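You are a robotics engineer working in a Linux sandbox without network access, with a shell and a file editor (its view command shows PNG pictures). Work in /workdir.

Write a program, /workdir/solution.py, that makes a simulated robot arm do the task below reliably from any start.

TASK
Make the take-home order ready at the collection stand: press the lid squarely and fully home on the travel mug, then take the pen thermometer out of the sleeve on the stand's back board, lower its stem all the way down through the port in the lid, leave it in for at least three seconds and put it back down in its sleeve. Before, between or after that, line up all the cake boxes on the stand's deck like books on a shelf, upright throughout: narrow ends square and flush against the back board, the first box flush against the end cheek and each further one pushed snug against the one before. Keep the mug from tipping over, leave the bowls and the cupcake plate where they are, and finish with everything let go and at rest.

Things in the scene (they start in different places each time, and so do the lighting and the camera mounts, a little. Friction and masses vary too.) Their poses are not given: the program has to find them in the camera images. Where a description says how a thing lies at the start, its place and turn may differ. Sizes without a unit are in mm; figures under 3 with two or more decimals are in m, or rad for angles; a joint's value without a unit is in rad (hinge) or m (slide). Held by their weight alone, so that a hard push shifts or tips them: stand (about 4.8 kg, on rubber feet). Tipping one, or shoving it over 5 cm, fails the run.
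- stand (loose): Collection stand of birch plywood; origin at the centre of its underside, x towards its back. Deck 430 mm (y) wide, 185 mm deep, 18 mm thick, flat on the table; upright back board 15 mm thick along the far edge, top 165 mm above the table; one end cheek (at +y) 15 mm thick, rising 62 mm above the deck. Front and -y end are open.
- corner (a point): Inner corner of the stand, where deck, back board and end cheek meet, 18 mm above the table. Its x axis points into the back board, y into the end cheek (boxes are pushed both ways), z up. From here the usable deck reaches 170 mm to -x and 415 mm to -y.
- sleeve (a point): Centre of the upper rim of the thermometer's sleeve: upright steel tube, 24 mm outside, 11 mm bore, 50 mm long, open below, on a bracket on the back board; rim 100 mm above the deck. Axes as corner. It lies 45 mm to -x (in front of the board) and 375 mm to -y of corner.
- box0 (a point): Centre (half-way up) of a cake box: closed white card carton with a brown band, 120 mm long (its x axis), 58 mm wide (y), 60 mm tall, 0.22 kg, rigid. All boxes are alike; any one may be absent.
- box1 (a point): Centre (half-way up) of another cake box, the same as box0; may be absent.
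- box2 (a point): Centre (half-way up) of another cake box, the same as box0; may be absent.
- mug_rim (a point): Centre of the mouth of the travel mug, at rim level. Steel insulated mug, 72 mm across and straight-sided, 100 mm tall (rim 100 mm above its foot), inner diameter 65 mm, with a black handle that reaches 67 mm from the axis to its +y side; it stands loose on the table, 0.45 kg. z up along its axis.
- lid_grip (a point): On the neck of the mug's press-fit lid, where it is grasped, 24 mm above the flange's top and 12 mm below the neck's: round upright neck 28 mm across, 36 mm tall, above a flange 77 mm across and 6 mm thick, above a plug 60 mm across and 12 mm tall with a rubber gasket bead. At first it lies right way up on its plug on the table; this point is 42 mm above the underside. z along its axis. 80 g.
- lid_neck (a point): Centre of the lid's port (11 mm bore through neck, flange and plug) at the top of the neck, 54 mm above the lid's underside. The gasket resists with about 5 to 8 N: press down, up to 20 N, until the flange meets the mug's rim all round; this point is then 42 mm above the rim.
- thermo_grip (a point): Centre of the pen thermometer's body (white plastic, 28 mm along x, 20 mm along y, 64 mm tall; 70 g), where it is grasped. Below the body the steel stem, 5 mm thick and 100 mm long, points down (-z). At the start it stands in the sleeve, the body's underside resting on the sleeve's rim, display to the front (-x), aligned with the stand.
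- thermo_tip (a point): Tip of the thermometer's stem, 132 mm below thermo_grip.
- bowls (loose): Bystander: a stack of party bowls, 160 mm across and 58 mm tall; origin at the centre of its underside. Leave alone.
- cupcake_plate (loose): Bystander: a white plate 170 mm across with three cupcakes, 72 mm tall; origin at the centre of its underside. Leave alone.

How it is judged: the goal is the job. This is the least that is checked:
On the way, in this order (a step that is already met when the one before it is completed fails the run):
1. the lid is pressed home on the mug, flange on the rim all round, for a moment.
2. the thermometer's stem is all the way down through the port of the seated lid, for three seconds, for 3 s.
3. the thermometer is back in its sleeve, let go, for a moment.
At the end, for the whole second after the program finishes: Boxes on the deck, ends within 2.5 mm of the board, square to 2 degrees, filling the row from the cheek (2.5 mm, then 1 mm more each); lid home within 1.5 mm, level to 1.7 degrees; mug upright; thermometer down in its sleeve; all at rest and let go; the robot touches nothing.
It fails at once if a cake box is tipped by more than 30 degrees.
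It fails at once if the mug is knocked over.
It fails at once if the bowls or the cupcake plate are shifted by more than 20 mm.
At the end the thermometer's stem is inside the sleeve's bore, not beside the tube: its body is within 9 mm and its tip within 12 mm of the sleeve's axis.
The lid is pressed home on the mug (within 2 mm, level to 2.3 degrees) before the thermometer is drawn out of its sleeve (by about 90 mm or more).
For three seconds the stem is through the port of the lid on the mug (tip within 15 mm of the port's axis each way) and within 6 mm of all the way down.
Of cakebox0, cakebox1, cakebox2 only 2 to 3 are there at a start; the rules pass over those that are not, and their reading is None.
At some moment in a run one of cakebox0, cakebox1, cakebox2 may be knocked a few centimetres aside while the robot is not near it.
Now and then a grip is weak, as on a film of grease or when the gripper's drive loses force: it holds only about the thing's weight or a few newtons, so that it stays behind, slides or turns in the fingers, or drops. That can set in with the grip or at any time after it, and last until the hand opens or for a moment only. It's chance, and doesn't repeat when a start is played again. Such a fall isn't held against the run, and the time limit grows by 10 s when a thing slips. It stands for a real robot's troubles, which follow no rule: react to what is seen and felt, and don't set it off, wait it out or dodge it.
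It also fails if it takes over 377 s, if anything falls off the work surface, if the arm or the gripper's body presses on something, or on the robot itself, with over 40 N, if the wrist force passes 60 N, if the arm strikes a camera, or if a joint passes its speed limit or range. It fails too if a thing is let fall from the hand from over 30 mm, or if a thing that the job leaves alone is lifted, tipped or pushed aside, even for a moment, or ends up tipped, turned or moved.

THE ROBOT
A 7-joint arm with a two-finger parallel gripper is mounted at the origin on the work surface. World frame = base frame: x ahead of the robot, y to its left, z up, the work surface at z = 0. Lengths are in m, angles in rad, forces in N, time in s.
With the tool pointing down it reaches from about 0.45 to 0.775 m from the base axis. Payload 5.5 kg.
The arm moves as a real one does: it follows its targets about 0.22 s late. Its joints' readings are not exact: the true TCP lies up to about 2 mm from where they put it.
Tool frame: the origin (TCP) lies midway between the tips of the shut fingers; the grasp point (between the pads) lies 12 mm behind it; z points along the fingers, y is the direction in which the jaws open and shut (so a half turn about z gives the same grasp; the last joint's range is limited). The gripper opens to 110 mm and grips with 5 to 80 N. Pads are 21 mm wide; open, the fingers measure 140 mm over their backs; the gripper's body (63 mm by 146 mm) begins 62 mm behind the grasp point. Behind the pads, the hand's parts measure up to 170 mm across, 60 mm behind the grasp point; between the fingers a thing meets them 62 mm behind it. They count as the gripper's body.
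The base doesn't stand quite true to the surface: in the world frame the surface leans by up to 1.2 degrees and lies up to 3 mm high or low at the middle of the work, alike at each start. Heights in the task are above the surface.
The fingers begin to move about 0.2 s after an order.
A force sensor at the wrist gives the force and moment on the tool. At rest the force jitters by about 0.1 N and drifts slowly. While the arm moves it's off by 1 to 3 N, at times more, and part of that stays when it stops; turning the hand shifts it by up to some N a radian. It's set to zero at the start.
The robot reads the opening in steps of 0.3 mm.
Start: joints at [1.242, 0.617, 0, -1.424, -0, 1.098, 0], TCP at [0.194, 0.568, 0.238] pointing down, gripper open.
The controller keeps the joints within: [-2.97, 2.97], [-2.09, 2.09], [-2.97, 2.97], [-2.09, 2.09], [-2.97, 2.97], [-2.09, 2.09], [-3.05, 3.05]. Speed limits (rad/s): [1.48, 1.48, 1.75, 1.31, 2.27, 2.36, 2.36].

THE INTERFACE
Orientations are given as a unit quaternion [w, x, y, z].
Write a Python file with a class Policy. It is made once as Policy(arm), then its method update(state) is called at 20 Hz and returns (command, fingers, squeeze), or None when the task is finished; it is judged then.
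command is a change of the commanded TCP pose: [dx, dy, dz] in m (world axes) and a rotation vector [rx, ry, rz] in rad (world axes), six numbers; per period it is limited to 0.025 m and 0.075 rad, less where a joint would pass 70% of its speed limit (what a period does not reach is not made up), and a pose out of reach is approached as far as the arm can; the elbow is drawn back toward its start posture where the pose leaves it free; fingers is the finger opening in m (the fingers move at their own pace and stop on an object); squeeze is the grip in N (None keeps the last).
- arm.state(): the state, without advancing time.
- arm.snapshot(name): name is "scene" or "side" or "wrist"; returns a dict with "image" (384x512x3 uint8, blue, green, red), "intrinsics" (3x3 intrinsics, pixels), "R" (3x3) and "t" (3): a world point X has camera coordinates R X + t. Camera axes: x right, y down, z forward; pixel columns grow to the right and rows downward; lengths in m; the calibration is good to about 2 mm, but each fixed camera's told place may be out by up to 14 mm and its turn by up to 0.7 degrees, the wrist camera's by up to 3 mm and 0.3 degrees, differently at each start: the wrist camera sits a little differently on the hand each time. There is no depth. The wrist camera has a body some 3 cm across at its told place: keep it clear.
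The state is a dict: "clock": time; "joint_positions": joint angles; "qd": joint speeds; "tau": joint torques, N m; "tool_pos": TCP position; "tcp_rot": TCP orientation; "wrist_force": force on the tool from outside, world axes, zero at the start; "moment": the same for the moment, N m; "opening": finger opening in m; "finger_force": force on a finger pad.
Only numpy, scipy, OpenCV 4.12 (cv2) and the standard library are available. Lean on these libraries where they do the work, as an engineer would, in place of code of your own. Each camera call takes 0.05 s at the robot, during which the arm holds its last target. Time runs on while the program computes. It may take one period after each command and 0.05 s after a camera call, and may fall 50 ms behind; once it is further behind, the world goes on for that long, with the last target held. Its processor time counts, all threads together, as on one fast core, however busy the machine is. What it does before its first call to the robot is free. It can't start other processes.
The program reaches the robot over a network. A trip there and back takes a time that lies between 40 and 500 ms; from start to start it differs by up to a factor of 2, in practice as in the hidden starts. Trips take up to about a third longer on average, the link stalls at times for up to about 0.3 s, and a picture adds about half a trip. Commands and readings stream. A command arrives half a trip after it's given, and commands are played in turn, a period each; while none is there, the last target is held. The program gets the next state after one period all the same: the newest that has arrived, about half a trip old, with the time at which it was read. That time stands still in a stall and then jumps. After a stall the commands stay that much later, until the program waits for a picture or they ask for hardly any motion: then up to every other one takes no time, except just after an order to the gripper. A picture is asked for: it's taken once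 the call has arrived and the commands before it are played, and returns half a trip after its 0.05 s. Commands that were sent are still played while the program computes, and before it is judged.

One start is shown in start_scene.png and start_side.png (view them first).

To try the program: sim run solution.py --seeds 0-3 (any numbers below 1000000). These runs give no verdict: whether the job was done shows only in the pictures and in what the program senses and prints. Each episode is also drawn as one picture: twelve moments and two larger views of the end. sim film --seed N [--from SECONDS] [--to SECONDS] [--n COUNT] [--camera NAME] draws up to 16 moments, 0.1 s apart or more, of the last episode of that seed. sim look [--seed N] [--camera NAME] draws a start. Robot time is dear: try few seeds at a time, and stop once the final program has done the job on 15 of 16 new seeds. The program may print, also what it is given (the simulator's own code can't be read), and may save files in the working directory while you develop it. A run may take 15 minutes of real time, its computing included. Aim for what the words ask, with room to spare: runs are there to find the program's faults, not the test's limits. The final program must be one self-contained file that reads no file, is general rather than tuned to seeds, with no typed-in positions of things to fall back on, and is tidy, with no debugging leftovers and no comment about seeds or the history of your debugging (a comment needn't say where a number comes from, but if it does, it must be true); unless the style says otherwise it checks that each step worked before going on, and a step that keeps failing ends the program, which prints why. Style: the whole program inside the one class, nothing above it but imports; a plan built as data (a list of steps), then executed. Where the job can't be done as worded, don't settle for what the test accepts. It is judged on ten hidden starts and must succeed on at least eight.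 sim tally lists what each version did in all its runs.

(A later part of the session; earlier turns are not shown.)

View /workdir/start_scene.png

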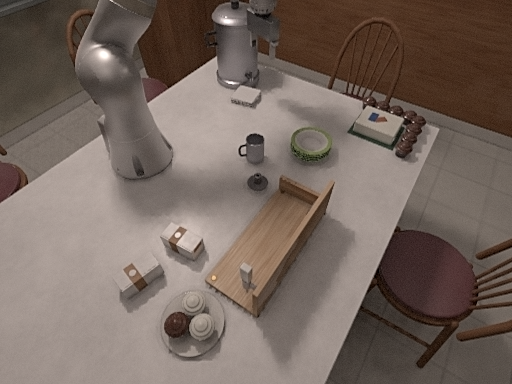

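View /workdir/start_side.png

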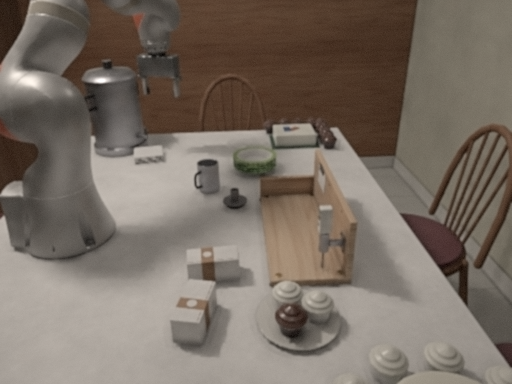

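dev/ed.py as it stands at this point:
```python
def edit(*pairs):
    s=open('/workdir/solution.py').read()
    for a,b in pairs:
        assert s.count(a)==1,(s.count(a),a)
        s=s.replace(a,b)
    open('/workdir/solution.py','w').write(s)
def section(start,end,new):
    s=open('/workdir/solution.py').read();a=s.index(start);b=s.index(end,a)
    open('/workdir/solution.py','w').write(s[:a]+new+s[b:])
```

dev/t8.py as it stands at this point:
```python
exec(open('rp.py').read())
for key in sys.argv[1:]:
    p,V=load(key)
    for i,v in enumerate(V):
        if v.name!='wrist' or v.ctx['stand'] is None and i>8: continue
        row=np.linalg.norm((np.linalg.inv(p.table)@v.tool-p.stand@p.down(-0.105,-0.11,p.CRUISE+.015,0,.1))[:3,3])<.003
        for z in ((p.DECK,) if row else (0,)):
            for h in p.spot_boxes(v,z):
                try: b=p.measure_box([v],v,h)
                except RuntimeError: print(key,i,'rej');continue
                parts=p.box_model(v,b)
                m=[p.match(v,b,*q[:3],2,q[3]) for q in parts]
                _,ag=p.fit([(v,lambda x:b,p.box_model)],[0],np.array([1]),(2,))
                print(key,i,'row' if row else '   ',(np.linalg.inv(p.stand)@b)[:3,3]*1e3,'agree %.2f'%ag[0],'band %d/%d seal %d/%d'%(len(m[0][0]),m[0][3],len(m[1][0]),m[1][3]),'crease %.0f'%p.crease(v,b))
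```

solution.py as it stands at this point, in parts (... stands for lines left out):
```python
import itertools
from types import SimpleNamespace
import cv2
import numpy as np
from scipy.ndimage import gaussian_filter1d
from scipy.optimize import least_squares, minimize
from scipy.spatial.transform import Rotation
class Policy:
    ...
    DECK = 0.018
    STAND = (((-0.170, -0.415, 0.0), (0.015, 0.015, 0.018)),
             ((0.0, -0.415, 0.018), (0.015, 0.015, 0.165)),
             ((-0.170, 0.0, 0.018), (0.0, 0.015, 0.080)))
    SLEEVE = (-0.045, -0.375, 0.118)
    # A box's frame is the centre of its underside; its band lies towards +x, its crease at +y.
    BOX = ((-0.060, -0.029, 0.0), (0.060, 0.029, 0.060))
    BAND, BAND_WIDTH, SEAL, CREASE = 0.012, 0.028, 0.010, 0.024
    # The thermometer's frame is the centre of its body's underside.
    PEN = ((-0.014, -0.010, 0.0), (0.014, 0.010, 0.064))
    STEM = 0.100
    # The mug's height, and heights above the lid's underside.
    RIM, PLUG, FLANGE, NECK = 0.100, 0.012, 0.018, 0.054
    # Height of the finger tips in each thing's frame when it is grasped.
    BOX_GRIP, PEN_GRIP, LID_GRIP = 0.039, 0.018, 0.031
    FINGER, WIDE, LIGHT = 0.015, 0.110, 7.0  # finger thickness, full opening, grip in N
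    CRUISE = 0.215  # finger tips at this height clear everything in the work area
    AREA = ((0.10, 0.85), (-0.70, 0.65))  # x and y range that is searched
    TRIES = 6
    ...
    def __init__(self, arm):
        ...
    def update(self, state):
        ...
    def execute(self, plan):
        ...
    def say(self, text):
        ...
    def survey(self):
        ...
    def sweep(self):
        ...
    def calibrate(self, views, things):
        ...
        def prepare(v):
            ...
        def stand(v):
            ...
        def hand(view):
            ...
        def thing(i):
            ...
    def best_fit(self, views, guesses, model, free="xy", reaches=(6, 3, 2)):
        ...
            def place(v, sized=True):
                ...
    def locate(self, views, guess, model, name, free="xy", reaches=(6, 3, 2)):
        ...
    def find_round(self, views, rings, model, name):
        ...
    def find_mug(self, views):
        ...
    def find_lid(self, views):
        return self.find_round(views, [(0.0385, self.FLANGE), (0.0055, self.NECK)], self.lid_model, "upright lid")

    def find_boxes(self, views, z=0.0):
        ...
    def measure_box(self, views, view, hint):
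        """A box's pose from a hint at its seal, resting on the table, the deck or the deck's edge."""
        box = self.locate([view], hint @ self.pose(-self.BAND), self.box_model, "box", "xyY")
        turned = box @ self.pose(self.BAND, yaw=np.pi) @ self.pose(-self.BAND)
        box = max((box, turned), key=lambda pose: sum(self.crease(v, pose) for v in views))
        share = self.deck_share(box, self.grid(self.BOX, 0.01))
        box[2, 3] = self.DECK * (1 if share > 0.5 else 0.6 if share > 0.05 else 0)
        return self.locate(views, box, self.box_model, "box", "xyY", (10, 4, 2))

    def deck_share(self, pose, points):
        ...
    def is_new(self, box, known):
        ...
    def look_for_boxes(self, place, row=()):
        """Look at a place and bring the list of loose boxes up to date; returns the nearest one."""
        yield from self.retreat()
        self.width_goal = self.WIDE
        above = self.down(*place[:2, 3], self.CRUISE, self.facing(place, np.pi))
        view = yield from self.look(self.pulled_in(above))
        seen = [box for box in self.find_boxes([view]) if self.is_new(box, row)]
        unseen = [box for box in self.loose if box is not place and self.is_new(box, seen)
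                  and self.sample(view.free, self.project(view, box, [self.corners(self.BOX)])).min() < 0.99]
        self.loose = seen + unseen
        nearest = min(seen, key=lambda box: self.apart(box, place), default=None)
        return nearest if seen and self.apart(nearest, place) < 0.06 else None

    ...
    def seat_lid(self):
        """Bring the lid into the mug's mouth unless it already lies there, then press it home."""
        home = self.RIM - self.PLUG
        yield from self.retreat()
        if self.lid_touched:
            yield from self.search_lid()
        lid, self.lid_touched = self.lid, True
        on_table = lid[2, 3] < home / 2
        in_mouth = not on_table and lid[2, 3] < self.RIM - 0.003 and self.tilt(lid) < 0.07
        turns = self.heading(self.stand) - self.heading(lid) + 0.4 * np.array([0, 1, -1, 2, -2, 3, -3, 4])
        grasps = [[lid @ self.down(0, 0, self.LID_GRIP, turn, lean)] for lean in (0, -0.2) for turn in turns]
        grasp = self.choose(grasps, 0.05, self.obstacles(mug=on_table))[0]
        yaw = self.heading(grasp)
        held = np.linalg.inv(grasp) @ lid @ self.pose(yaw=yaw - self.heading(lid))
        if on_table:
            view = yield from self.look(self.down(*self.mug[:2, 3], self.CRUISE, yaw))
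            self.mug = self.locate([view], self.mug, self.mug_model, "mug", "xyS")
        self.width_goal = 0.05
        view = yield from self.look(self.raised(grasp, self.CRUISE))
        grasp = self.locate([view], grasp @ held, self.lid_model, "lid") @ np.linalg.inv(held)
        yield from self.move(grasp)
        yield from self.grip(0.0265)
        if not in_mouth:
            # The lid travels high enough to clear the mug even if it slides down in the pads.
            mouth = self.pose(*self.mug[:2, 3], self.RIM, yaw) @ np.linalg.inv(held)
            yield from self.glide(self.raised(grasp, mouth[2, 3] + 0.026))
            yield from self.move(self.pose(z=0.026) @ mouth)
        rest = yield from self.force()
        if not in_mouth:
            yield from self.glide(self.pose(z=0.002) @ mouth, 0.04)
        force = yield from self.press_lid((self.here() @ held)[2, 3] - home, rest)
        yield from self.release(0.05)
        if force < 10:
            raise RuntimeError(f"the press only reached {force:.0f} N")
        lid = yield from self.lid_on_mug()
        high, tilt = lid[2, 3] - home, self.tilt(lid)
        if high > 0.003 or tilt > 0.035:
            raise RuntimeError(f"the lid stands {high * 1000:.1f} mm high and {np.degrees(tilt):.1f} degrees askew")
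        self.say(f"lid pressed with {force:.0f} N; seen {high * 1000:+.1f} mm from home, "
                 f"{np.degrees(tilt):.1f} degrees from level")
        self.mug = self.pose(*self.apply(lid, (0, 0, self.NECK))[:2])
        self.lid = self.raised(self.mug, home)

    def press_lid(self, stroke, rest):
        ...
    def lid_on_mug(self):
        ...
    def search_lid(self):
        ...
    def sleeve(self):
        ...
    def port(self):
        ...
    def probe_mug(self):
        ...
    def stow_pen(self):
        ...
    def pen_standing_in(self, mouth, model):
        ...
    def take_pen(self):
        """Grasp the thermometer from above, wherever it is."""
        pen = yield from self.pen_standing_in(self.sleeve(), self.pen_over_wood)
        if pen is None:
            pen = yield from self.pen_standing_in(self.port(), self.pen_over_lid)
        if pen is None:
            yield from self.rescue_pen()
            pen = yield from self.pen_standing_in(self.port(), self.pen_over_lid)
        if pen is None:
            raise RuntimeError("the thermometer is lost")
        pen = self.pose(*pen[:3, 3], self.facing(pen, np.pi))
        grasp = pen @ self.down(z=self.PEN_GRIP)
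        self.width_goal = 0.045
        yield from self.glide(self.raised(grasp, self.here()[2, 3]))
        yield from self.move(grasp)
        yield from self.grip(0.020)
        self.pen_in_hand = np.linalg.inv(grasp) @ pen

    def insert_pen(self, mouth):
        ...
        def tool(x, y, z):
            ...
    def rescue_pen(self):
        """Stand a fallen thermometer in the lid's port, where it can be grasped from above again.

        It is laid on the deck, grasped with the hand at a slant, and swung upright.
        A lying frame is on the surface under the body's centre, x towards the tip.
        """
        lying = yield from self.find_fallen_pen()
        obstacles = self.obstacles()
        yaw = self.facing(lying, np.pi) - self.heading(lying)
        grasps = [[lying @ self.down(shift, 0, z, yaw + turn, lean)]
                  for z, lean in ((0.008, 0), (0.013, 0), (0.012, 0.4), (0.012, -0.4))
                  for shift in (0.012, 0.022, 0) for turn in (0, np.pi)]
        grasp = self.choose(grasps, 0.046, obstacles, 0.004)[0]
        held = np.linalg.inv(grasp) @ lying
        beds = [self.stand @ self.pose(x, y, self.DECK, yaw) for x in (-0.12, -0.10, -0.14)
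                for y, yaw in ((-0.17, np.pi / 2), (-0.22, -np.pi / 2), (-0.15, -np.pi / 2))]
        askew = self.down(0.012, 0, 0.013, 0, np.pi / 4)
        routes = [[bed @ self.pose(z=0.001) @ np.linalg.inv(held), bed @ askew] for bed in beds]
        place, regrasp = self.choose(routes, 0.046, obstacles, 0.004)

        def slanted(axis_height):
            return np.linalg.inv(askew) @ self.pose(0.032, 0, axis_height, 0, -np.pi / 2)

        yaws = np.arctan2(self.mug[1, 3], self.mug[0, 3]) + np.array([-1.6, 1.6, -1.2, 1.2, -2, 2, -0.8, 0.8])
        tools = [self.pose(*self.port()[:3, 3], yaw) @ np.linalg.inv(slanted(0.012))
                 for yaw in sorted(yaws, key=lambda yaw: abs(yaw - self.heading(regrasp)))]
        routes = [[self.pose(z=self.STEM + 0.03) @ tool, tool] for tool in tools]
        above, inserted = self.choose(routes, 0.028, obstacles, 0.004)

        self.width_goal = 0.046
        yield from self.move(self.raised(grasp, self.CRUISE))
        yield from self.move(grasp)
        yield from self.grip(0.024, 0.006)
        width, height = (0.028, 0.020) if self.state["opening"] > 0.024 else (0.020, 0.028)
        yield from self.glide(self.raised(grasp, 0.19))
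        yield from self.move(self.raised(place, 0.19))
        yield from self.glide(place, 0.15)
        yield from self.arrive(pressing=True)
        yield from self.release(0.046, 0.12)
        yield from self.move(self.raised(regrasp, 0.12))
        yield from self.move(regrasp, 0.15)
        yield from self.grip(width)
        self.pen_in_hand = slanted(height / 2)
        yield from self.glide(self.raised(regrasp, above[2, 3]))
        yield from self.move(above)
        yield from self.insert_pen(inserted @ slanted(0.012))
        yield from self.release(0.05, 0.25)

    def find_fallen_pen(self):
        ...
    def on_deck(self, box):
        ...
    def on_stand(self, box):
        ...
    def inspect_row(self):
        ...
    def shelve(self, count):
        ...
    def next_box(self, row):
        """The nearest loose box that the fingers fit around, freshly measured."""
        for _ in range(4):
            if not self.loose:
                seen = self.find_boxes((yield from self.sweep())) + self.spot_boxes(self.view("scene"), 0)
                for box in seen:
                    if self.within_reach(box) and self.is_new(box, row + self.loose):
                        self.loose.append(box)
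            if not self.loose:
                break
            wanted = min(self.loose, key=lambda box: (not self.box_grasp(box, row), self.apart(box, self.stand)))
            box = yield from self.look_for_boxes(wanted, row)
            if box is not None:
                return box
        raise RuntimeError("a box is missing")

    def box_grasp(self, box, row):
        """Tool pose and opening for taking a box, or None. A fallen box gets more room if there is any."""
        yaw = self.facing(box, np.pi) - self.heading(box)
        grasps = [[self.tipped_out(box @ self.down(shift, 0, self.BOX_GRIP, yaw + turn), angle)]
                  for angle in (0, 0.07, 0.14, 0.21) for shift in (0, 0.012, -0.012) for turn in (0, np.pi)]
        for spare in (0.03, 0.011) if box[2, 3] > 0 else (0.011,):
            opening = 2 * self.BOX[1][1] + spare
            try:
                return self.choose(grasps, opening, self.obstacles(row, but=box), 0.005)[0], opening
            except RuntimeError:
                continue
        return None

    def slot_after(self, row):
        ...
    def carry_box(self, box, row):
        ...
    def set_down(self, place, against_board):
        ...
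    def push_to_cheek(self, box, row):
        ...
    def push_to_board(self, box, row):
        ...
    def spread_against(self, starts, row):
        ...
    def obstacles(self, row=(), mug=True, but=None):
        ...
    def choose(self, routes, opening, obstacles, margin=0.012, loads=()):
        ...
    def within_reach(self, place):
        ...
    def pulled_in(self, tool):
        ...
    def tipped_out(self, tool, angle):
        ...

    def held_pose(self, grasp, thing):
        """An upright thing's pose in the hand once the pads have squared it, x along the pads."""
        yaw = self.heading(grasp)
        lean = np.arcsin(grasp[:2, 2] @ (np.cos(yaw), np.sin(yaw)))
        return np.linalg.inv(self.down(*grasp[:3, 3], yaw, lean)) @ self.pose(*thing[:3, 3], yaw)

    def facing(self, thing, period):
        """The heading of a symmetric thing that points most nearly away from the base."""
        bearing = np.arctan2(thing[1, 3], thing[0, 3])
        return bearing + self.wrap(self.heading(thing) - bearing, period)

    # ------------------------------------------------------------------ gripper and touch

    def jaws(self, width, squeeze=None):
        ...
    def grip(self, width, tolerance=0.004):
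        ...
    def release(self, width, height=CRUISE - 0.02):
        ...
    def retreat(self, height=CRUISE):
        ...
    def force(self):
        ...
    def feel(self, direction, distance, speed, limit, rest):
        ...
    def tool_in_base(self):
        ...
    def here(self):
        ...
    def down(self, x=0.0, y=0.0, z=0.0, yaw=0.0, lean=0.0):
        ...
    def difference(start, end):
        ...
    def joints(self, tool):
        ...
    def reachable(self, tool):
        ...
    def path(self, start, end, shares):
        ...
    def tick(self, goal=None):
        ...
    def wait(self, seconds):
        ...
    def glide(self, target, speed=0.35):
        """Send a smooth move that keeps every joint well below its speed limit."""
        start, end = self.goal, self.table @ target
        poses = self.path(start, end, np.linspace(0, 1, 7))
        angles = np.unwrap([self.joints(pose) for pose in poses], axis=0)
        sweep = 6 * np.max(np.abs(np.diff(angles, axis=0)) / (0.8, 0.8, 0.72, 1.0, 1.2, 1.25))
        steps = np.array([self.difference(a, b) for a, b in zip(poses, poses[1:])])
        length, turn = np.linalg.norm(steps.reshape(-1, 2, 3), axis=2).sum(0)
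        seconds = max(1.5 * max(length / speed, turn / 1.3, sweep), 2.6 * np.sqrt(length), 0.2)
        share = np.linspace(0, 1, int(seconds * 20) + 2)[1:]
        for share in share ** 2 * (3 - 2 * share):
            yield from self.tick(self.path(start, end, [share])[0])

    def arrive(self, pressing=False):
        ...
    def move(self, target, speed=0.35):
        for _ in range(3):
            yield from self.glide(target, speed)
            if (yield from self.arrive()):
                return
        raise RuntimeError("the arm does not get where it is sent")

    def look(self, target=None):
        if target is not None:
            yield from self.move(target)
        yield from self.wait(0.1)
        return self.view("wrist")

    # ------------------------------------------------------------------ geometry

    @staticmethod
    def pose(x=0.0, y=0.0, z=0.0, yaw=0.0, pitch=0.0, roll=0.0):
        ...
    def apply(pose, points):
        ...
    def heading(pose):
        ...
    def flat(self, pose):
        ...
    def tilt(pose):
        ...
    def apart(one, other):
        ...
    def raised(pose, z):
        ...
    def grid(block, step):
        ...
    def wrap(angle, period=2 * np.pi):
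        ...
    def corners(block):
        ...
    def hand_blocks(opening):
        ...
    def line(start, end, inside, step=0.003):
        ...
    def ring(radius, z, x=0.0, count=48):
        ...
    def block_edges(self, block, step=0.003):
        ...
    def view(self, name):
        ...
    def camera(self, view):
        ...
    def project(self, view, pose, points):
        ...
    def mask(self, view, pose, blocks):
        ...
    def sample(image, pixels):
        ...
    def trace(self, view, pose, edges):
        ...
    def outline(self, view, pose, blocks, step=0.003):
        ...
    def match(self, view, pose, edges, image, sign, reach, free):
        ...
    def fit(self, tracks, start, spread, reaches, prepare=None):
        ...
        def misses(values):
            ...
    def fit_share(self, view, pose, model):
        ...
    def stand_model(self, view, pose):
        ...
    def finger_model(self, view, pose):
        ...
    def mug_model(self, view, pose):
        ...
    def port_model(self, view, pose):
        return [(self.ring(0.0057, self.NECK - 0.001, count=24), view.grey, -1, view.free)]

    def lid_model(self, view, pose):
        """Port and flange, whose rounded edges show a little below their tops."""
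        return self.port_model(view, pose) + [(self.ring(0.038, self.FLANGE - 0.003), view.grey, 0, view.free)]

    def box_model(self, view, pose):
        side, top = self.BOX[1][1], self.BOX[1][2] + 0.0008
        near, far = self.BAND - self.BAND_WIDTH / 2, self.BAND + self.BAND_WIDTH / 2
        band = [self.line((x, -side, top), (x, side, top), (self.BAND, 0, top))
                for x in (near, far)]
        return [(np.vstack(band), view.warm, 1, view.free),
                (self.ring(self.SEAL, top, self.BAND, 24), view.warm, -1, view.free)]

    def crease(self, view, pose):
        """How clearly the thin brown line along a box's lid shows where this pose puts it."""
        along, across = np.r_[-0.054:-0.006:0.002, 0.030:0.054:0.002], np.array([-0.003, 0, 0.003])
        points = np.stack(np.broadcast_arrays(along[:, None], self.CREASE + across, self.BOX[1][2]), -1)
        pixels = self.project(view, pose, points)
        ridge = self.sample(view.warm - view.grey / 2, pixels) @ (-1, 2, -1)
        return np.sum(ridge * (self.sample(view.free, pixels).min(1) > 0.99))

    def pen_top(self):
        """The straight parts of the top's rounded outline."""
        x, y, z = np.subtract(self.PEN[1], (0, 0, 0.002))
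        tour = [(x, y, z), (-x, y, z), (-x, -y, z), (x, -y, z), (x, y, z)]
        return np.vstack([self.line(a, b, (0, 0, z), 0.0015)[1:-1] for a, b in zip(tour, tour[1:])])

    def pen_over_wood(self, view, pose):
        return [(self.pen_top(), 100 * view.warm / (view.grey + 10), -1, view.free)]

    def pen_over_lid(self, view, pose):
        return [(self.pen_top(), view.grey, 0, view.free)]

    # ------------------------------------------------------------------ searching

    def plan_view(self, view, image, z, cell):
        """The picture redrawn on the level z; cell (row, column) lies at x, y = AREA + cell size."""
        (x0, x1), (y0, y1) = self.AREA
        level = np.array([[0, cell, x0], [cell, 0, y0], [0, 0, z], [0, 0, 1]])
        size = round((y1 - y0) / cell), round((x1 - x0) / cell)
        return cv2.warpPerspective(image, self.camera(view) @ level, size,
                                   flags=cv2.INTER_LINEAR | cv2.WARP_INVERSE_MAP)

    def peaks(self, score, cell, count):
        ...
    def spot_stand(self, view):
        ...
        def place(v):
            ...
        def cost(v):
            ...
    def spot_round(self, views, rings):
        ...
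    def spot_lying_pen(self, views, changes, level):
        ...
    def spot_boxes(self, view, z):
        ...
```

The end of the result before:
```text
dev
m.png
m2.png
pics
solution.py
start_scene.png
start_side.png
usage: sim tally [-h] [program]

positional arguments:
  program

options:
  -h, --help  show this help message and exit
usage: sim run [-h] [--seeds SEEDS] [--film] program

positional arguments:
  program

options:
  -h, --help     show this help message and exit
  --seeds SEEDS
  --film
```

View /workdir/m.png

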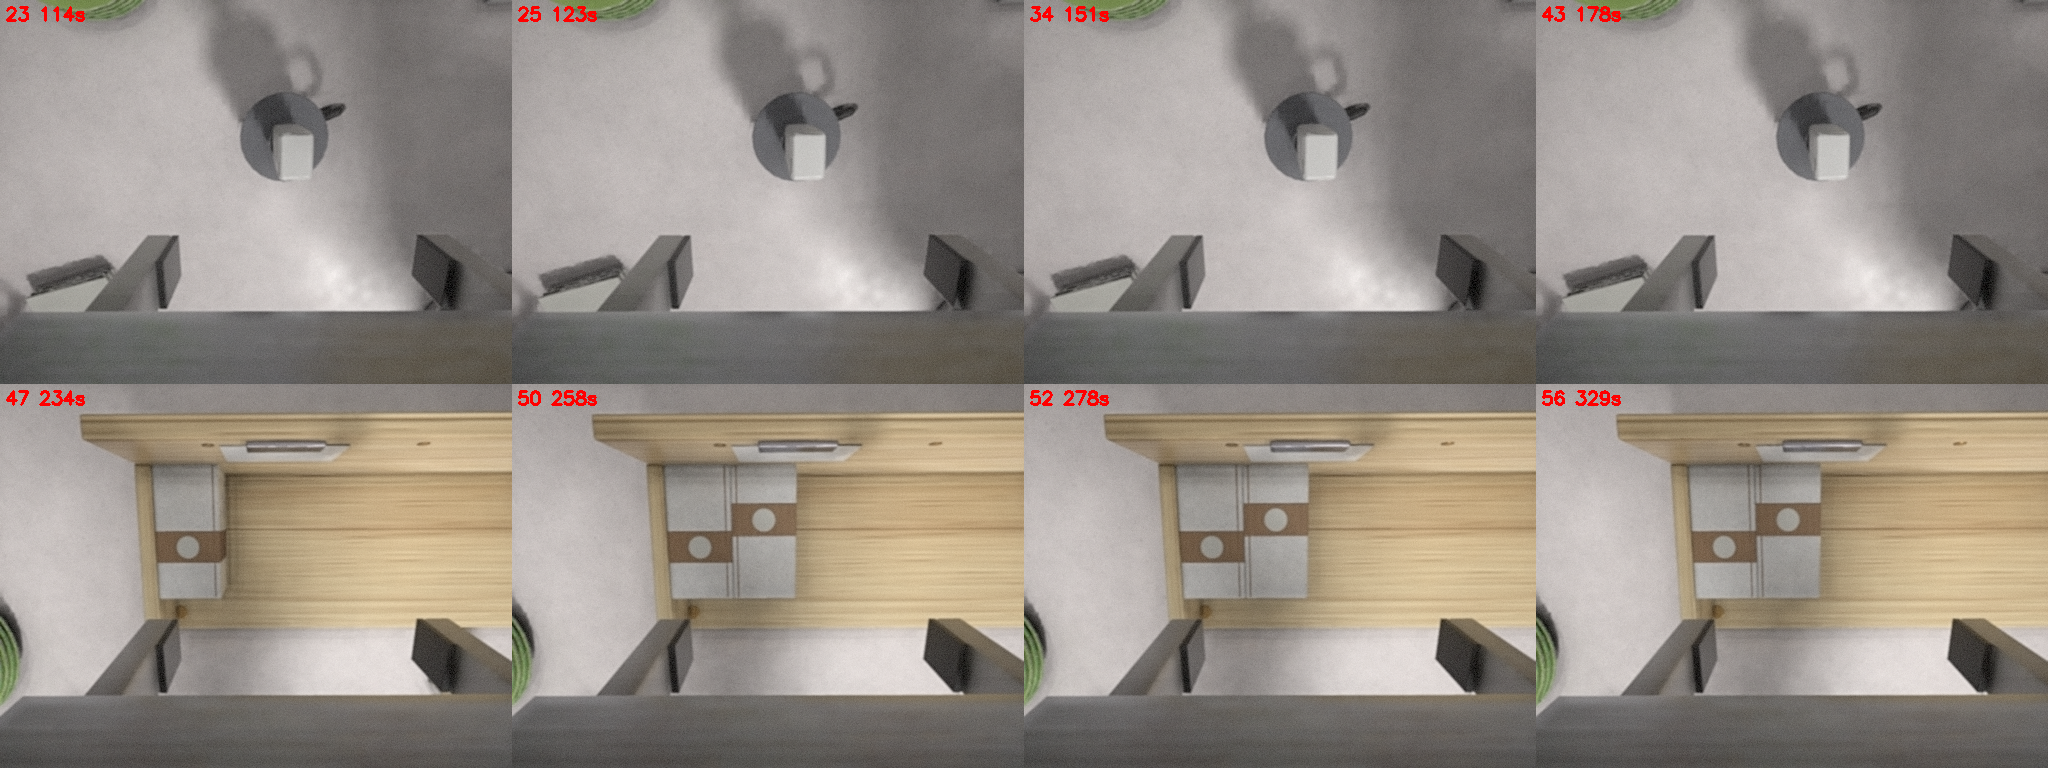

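```bash
cd /workdir/dev && cat > t9.py <<'E'
exec(open('rp.py').read())
ims=[]
for key,idx in (('78f6b40',[23,25,34,43,44]),('78f6b33',[24])):
    p,V=load(key)
    for i in idx:
        v=V[i]; p.lid=v.ctx['lid']; mouth=p.port()
        print(key,i,'port share',p.fit_share(v,mouth@p.pose(z=-p.NECK),p.port_model))
        f=p.fit
        def g(*a,**k):
            r=f(*a,**k); print('   ',r[0]*1e3,r[1]); return r
        p.fit=g
        guesses = [mouth @ p.pose(yaw=yaw) for yaw in (0, 0.4, -0.4, 0.8, -0.8, 1.2, -1.2, 1.57)]
        pen=p.best_fit([v],guesses,p.pen_over_lid,"xyYS",(10,4,2)); p.fit=f
        ims.append(crop(p,v,pen if pen is not None else mouth,p.pen_top()[:,0],60))
mont(ims,3)
E
python t9.py
```

View /workdir/m.png

```text
78f6b40 23 port share 0.0
    [ -2.1    2.29 -19.58  -1.13] [np.float64(0.48148148148148145)]
    [  0.24   2.34 -90.11  -1.95] [np.float64(0.3888888888888889)]
    [ -2.12   0.93 221.49   0.17] [np.float64(0.42592592592592593)]
    [ 2.71  1.08 78.11 -0.65] [np.float64(0.2962962962962963)]
    [-0.39 -0.49 31.39  1.21] [np.float64(0.3148148148148148)]
    [  2.5    2.09 -90.52   0.94] [np.float64(0.37037037037037035)]
    [  1.13  -0.71 -14.44   1.56] [np.float64(0.2777777777777778)]
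    [-4.02 -1.93 -4.92 -0.29] [np.float64(0.4074074074074074)]
78f6b40 25 port share 0.0
    [ 0.73  2.07 -4.5  -2.2 ] [np.float64(0.5)]
    [  0.2    1.9  -86.94  -2.19] [np.float64(0.3888888888888889)]
    [ -1.96   0.9  218.63   1.93] [np.float64(0.42592592592592593)]
    [  0.95   1.23 -28.71  -1.04] [np.float64(0.24074074074074073)]
    [-0.27 -0.19 11.44  0.82] [np.float64(0.3333333333333333)]
    [  2.28   1.11 -55.96  -0.53] [np.float64(0.35185185185185186)]
    [-2.94  0.12 15.59  1.89] [np.float64(0.2777777777777778)]
    [ -4.02  -1.99 -14.82  -0.03] [np.float64(0.4074074074074074)]
78f6b40 34 port share 0.0
    [ -1.95   2.09 -16.79  -1.38] [np.float64(0.48148148148148145)]
    [  0.16   2.12 -77.36  -2.47] [np.float64(0.37037037037037035)]
    [ -2.11   0.88 228.8   -0.18] [np.float64(0.4074074074074074)]
    [  0.77   0.68 -52.6   -0.18] [np.float64(0.24074074074074073)]
    [ -0.3    0.07 -11.67  -2.31] [np.float64(0.37037037037037035)]
    [   2.39    1.89 -113.39    0.19] [np.float64(0.3888888888888889)]
    [-3.02  0.13 -2.4  -1.43] [np.float64(0.2962962962962963)]
    [-3.99 -2.03 -7.48 -0.75] [np.float64(0.42592592592592593)]
78f6b40 43 port share 0.0
    [ -1.89   2.11 -20.84  -3.18] [np.float64(0.5370370370370371)]
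    [  0.26   1.97 -65.75  -3.09] [np.float64(0.35185185185185186)]
    [ -2.2    0.78 220.64  -1.44] [np.float64(0.4074074074074074)]
    [  2.47  -0.   136.11   0.64] [np.float64(0.2777777777777778)]
    [-0.58  0.09 -4.14  2.12] [np.float64(0.3333333333333333)]
    [  2.34   0.81 -88.13  -0.02] [np.float64(0.37037037037037035)]
    [ -3.16   0.22 -20.31  -1.7 ] [np.float64(0.3333333333333333)]
    [-3.99 -2.   -9.29 -0.04] [np.float64(0.4074074074074074)]
78f6b40 44 port share 0.0
    [0. 0. 0. 0.] [np.float64(0.0)]
    [0. 0. 0. 0.] [np.float64(0.0)]
    [0. 0. 0. 0.] [np.float64(0.0)]
    [0. 0. 0. 0.] [np.float64(0.0)]
    [0. 0. 0. 0.] [np.float64(0.0)]
    [0. 0. 0. 0.] [np.float64(0.0)]
    [0. 0. 0. 0.] [np.float64(0.0)]
    [0. 0. 0. 0.] [np.float64(0.0)]
78f6b33 24 port share 0.0
    [ 1.21 -2.96 26.7  -0.79] [np.float64(0.3333333333333333)]
    [  1.2   -2.23 323.14  -9.39] [np.float64(0.7962962962962963)]
```

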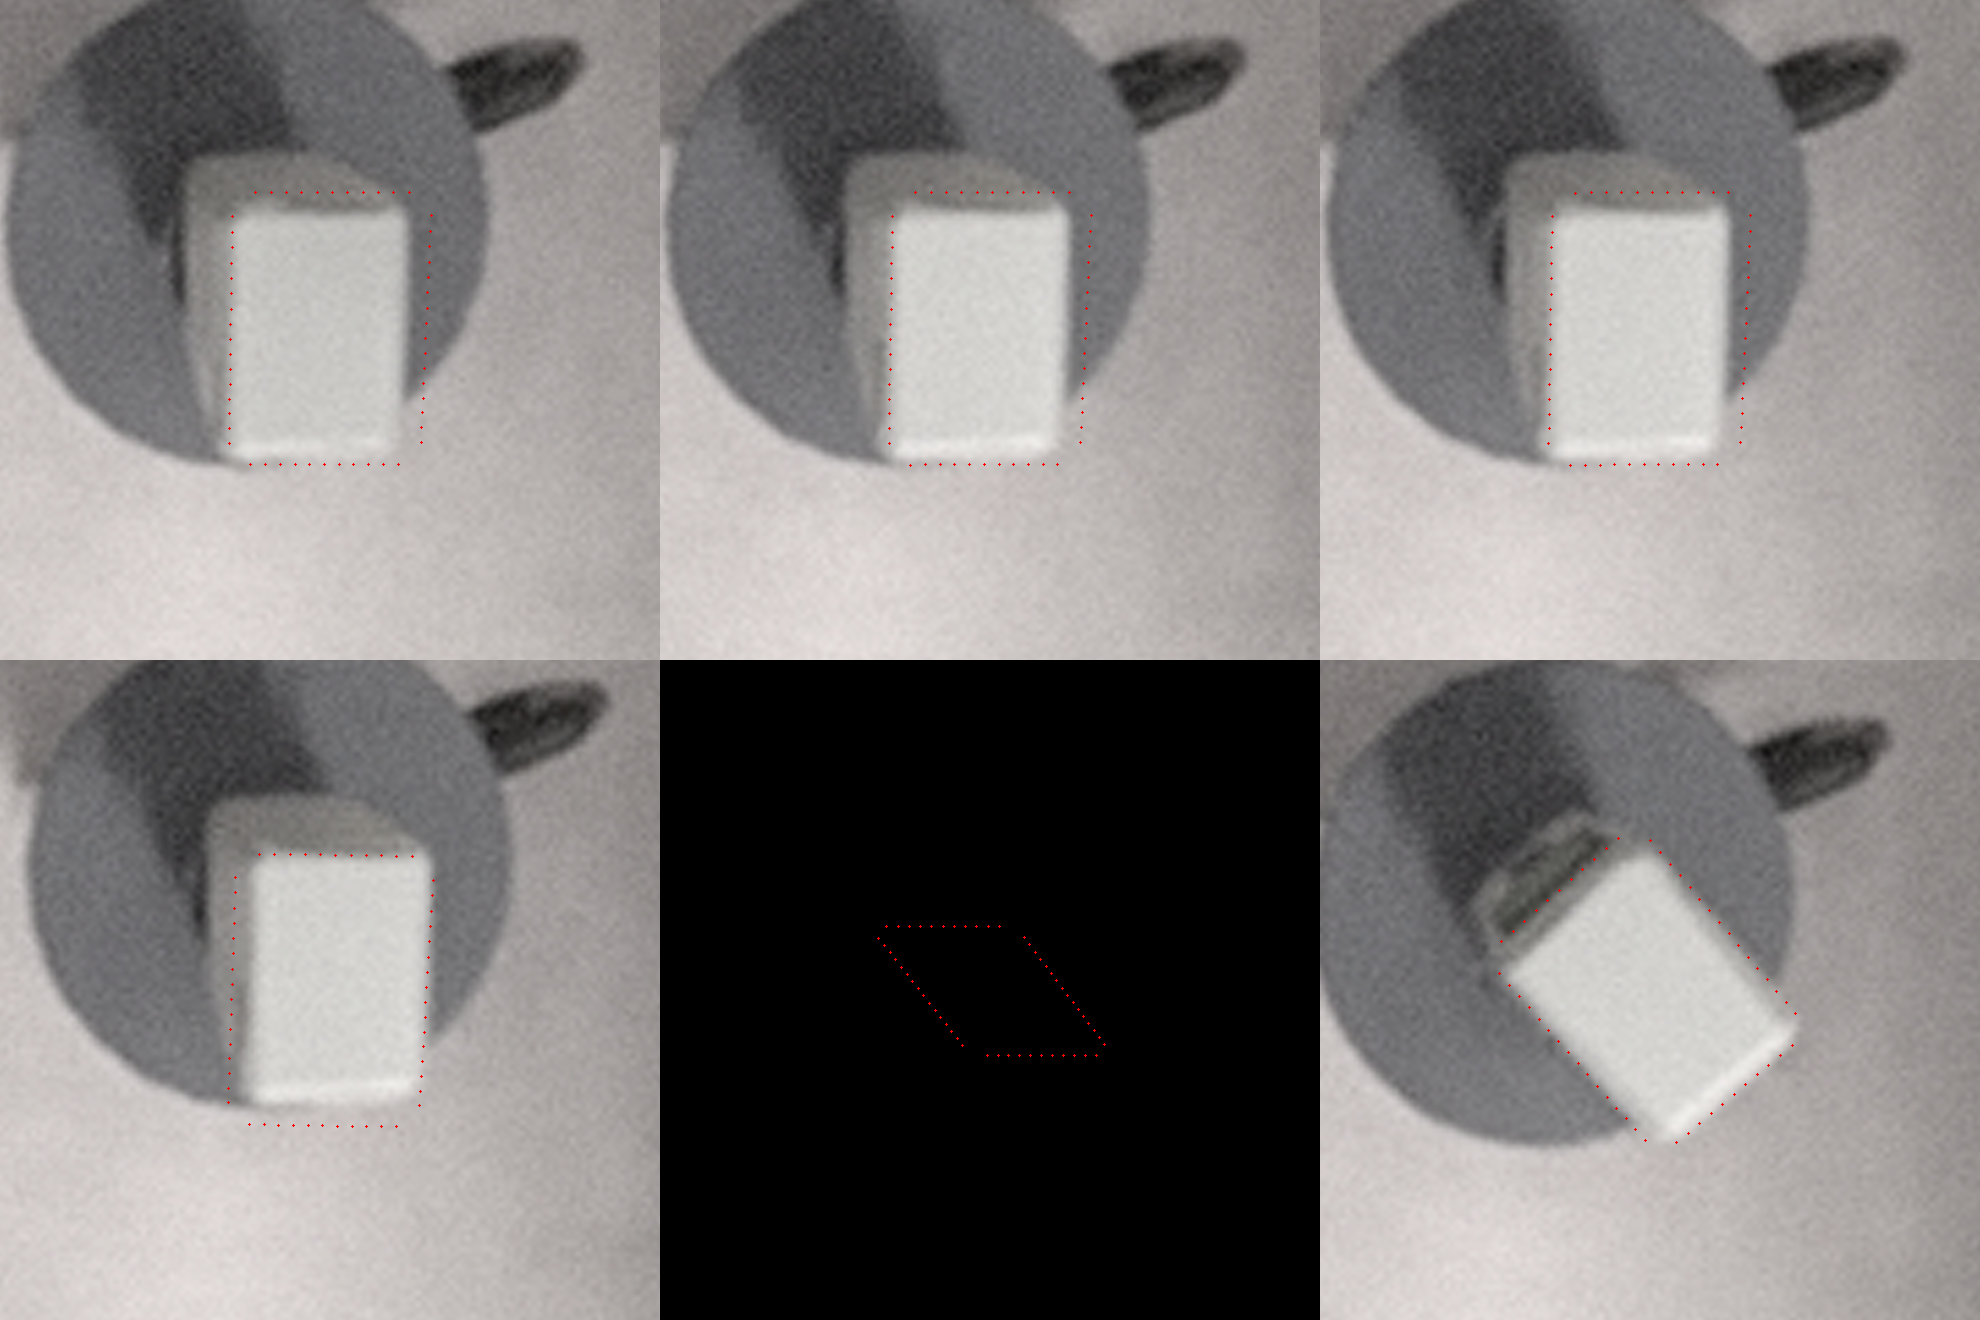

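```bash
cd /workdir/dev && cat > e.py <<'E'
from ed import *
section('    def pen_top(self):','    # ------------------------------------------------------------------ searching','''    def pen_top(self, inset, drop):
        """The straight parts of an outline around the thermometer's rounded top."""
        x, y, z = np.subtract(self.PEN[1], (inset, inset, drop))
        tour = [(x, y, z), (-x, y, z), (-x, -y, z), (x, -y, z), (x, y, z)]
        return np.vstack([self.line(a, b, (0, 0, z), 0.0015)[1:-1] for a, b in zip(tour, tour[1:])])

    def pen_over_wood(self, view, pose):
        """The body's whole outline, paler than the wood behind it."""
        return [(self.pen_top(0, 0.002), 100 * view.warm / (view.grey + 10), -1, view.free)]

    def pen_over_lid(self, view, pose):
        """The flat of the top, brighter than the body's sides and the lid."""
        return [(self.pen_top(0.001, 0), view.grey, 1, view.free)]

''')
edit(('''        return [(np.vstack(band), view.warm, 1, view.free),
                (self.ring(self.SEAL, top, self.BAND, 24), view.warm, -1, view.free)]
''','''        return [(np.vstack(band), view.warm, 1, view.free)] + self.seal_model(view, pose)
'''),
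('''    def box_model(self, view, pose):
        side, top = self.BOX[1][1], self.BOX[1][2] + 0.0008
''','''    def seal_model(self, view, pose):
        return [(self.ring(self.SEAL, self.BAND_TOP, self.BAND, 24), view.warm, -1, view.free)]

    def box_model(self, view, pose):
        side, top = self.BOX[1][1], self.BAND_TOP
'''),
("    BAND, BAND_WIDTH, SEAL, CREASE = 0.012, 0.028, 0.010, 0.024","    BAND, BAND_WIDTH, BAND_TOP, SEAL, CREASE = 0.012, 0.028, 0.0608, 0.010, 0.024"),
('''self.box_model, "box", "xyY")
        turned''','''self.box_model, "box", "xyY")
        if self.fit_share(view, box, self.seal_model) < 0.4:
            raise RuntimeError("a strip of wood, not a box: it has no seal")
        turned'''),
('''        return self.find_round(views, [(0.0385, self.FLANGE), (0.0055, self.NECK)], self.lid_model, "upright lid")
''','''        rings = [(0.0385, self.FLANGE), (0.0055, self.NECK)]
        return self.find_round(views, rings, self.lid_model, "upright lid")
'''),
('''            raise RuntimeError(f"the lid stands {high * 1000:.1f} mm high and {np.degrees(tilt):.1f} degrees askew")
''','''            raise RuntimeError(f"the lid is {high * 1000:.1f} mm high, {np.degrees(tilt):.1f} degrees askew")
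'''),
('''            wanted = min(self.loose, key=lambda box: (not self.box_grasp(box, row), self.apart(box, self.stand)))
''','''            wanted = min(self.loose,
                         key=lambda box: (not self.box_grasp(box, row), self.apart(box, self.stand)))
'''),
('''    def look(self, target=None):
        if target is not None:
            yield from self.move(target)
''','''    def look(self, target):
        yield from self.move(target)
'''),
('''    def facing(self, thing, period):
        """The heading of a symmetric thing that points most nearly away from the base."""''','''    def facing(self, thing):
        """Of a thing's heading and its opposite, the one that points more nearly away from the base."""'''),
("self.wrap(self.heading(thing) - bearing, period)","self.wrap(self.heading(thing) - bearing, np.pi)"),
("self.facing(place, np.pi)","self.facing(place)"),("self.facing(pen, np.pi)","self.facing(pen)"),("self.facing(lying, np.pi)","self.facing(lying)"),("self.facing(box, np.pi)","self.facing(box)"),
('''        share = np.linspace(0, 1, int(seconds * 20) + 2)[1:]
        for share in share ** 2 * (3 - 2 * share):
            yield from self.tick(self.path(start, end, [share])[0])
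''','''        for time in np.linspace(0, 1, int(seconds * 20) + 2)[1:]:
            yield from self.tick(self.path(start, end, [time ** 2 * (3 - 2 * time)])[0])
'''),
('''"""The picture redrawn on the level z; cell (row, column) lies at x, y = AREA + cell size."""''','''"""The picture redrawn on the level z, over AREA: rows run along x, columns along y."""'''),
)
E
python e.py; sed -i 's/p.pen_top()/p.pen_top(.001,0)/; s/,44\]/]/' t9.py; python t9.py
cat > t10.py <<'E'
exec(open('rp.py').read())
import glob
for f in sorted(glob.glob('data/r_*.pkl')):
    key=f[7:-4]
    try: p,V=load(key)
    except Exception as e: print(key,'skip');continue
    for i,v in enumerate(V):
        if v.name!='wrist' or v.ctx.get('lid') is None: continue
        p.lid=v.ctx['lid']; mouth=p.port()
        if p.lid[2,3]<.05: continue
        T=np.linalg.inv(p.table)@v.tool
        if np.linalg.norm((T-p.pulled_in(mouth@p.down(-0.06,-0.018,0.105)))[:3,3])>.006: continue
        ag=[];f0=p.fit
        def g(*a,**k):
            r=f0(*a,**k); ag.append(round(float(r[1][0]),2)); return r
        p.fit=g
        pen=p.best_fit([v],[mouth @ p.pose(yaw=yaw) for yaw in (0, 0.4, -0.4, 0.8, -0.8, 1.2, -1.2, 1.57)],p.pen_over_lid,"xyYS",(10,4,2)); p.fit=f0
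        print(key,i,'port %.2f'%p.fit_share(v,mouth@p.pose(z=-p.NECK),p.port_model),ag,None if pen is None else round(p.apart(pen,mouth)*1e3,1))
E
python t10.py; python t8.py 78f6b40 982ea38 b690e35 72b6837 b951138 6a3a431 a08c833 e601925 05f9825 > o3.txt 2>&1; diff o2.txt o3.txt | grep '^<'
```

```text
78f6b40 23 port share 0.0
    [ -0.4    1.41 -21.64 -17.4 ] [np.float64(0.98)]
78f6b40 25 port share 0.0
    [ -0.31   1.35 -20.98 -14.7 ] [np.float64(1.0)]
78f6b40 34 port share 0.0
    [ -0.33   1.34 -16.81 -14.67] [np.float64(0.98)]
78f6b40 43 port share 0.0
    [ -0.4    1.37 -25.75 -13.44] [np.float64(0.98)]
78f6b33 24 port share 0.0
    [  2.66  -1.75 -30.66  -1.58] [np.float64(0.22)]
    [  0.7   -2.13 261.05  -0.71] [np.float64(0.7)]
    [ 2.31 -0.83 55.75 -0.5 ] [np.float64(0.2)]
    [ -0.27  -1.78 -62.49 -11.69] [np.float64(0.72)]
    [-0.82  3.16 -2.68  0.02] [np.float64(0.44)]
    [  -1.61   -1.24 -241.2     2.22] [np.float64(0.44)]
    [  0.07  -0.23 -71.99  -0.41] [np.float64(0.22)]
    [ -1.26   1.33 -12.56  -3.59] [np.float64(0.2)]
6a3a429 17 port 0.83 [0.26, 0.34, 0.34, 0.34, 0.32, 0.38, 0.32, 0.24] None
6a3a429 19 port 0.92 [0.24, 0.34, 0.32, 0.34, 0.36, 0.36, 0.32, 0.26] None
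6a3a429 21 port 0.83 [0.3, 0.36, 0.3, 0.38, 0.4, 0.36, 0.3, 0.32] None
6a3a431 17 port 0.83 [0.3, 0.36, 0.32, 0.34, 0.32, 0.34, 0.3, 0.3] None
6a3a431 26 port 0.79 [0.24, 0.32, 0.36, 0.36, 0.38, 0.36, 0.28, 0.28] None
6a3a431 35 port 0.96 [0.3, 0.36, 0.34, 0.32, 0.34, 0.36, 0.26, 0.26] None
6a3a431 44 port 0.83 [0.32, 0.36, 0.32, 0.36, 0.36, 0.32, 0.28, 0.28] None
6a3a431 53 port 0.79 [0.3, 0.38, 0.38, 0.34, 0.42, 0.34, 0.32, 0.26] None
78f6b29 30 port 1.00 [0.08, 0.36, 0.14, 0.36, 0.1, 0.36, 0.1, 0.08] None
78f6b29 32 port 1.00 [0.38, 0.38, 0.14, 0.4, 0.12, 0.3, 0.08, 0.16] None
78f6b29 34 port 1.00 [0.14, 0.34, 0.16, 0.4, 0.1, 0.28, 0.1, 0.14] None
78f6b31 19 port 1.00 [0.18, 0.36, 0.12, 0.32, 0.1, 0.36, 0.1, 0.14] None
78f6b31 28 port 1.00 [0.12, 0.38, 0.14, 0.32, 0.12, 0.38, 0.1, 0.14] None
78f6b31 37 port 1.00 [0.08, 0.32, 0.1, 0.36, 0.1, 0.34, 0.12, 0.06] None
78f6b31 46 port 1.00 [0.16, 0.36, 0.12, 0.34, 0.1, 0.36, 0.12, 0.2] None
78f6b31 55 port 1.00 [0.16, 0.36, 0.12, 0.32, 0.12, 0.42, 0.1, 0.14] None
78f6b33 16 port 1.00 [0.16, 0.34, 0.12, 0.38, 0.1, 0.36, 0.12, 0.08] None
78f6b33 24 port 0.00 [0.22, 0.7, 0.2, 0.72, 0.44, 0.44, 0.22, 0.2] 1.8
78f6b40 15 port 1.00 [0.1, 0.44, 0.12, 0.4, 0.1, 0.32, 0.14, 0.12] None
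78f6b40 23 port 0.00 [0.98] 1.5
78f6b40 25 port 0.00 [1.0] 1.4
78f6b40 34 port 0.00 [0.98] 1.4
78f6b40 43 port 0.00 [0.98] 1.4
a08c833 16 port 0.92 [0.32, 0.3, 0.28, 0.34, 0.28, 0.28, 0.26, 0.3] None
a08c833 25 port 0.92 [0.3, 0.28, 0.24, 0.32, 0.42, 0.28, 0.28, 0.32] None
a08c833 34 port 1.00 [0.26, 0.28, 0.24, 0.34, 0.28, 0.32, 0.28, 0.3] None
a08c833 43 port 0.92 [0.28, 0.3, 0.32, 0.34, 0.36, 0.3, 0.32, 0.32] None
a08c833 52 port 0.96 [0.3, 0.36, 0.26, 0.4, 0.36, 0.26, 0.26, 0.32] None
b951138 16 port 1.00 [0.32, 0.28, 0.38, 0.32, 0.22, 0.32, 0.18, 0.12] None
b951138 25 port 1.00 [0.32, 0.22, 0.36, 0.3, 0.24, 0.3, 0.12, 0.14] None
b951138 34 port 1.00 [0.32, 0.26, 0.34, 0.32, 0.14, 0.3, 0.14, 0.14] None
b951138 43 port 1.00 [0.34, 0.28, 0.32, 0.28, 0.26, 0.34, 0.12, 0.14] None
b951138 52 port 1.00 [0.42, 0.28, 0.34, 0.26, 0.2, 0.4, 0.12, 0.14] None
< 78f6b40 50 row [-146.01  -40.62   18.  ] agree 0.59 band 34/34 seal 0/24 crease -8
< 78f6b40 51 row [-145.98  -76.8    18.  ] agree 0.61 band 38/38 seal 0/24 crease 345
< 78f6b40 52 row [-146.02  -40.57   18.  ] agree 0.59 band 34/34 seal 0/24 crease -10
< 78f6b40 53 row [-145.98  -40.57   18.  ] agree 0.59 band 34/34 seal 0/24 crease 4
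< 78f6b40 54 row [-145.92  -35.93   18.  ] agree 0.60 band 33/33 seal 1/24 crease -8
< 78f6b40 55 row [-145.96  -35.93   18.  ] agree 0.60 band 33/33 seal 1/24 crease 3
< b690e35 19 row [-121.98  -35.43   18.  ] agree 0.56 band 31/33 seal 1/24 crease 417
< b690e35 23 row [-121.93  -35.2    18.  ] agree 0.60 band 33/33 seal 1/24 crease 54
< e601925 23 row [-121.86  -36.37   18.  ] agree 0.57 band 32/34 seal 1/24 crease 591
< e601925 25 row [-121.76  -36.59   18.  ] agree 0.60 band 34/34 seal 1/24 crease 95
< e601925 25 row [-121.66  -85.49   18.  ] agree 0.61 band 38/38 seal 0/24 crease 15
< 05f9825 26 row [-122.09  -68.3    18.  ] agree 0.61 band 38/38 seal 0/24 crease -4
```

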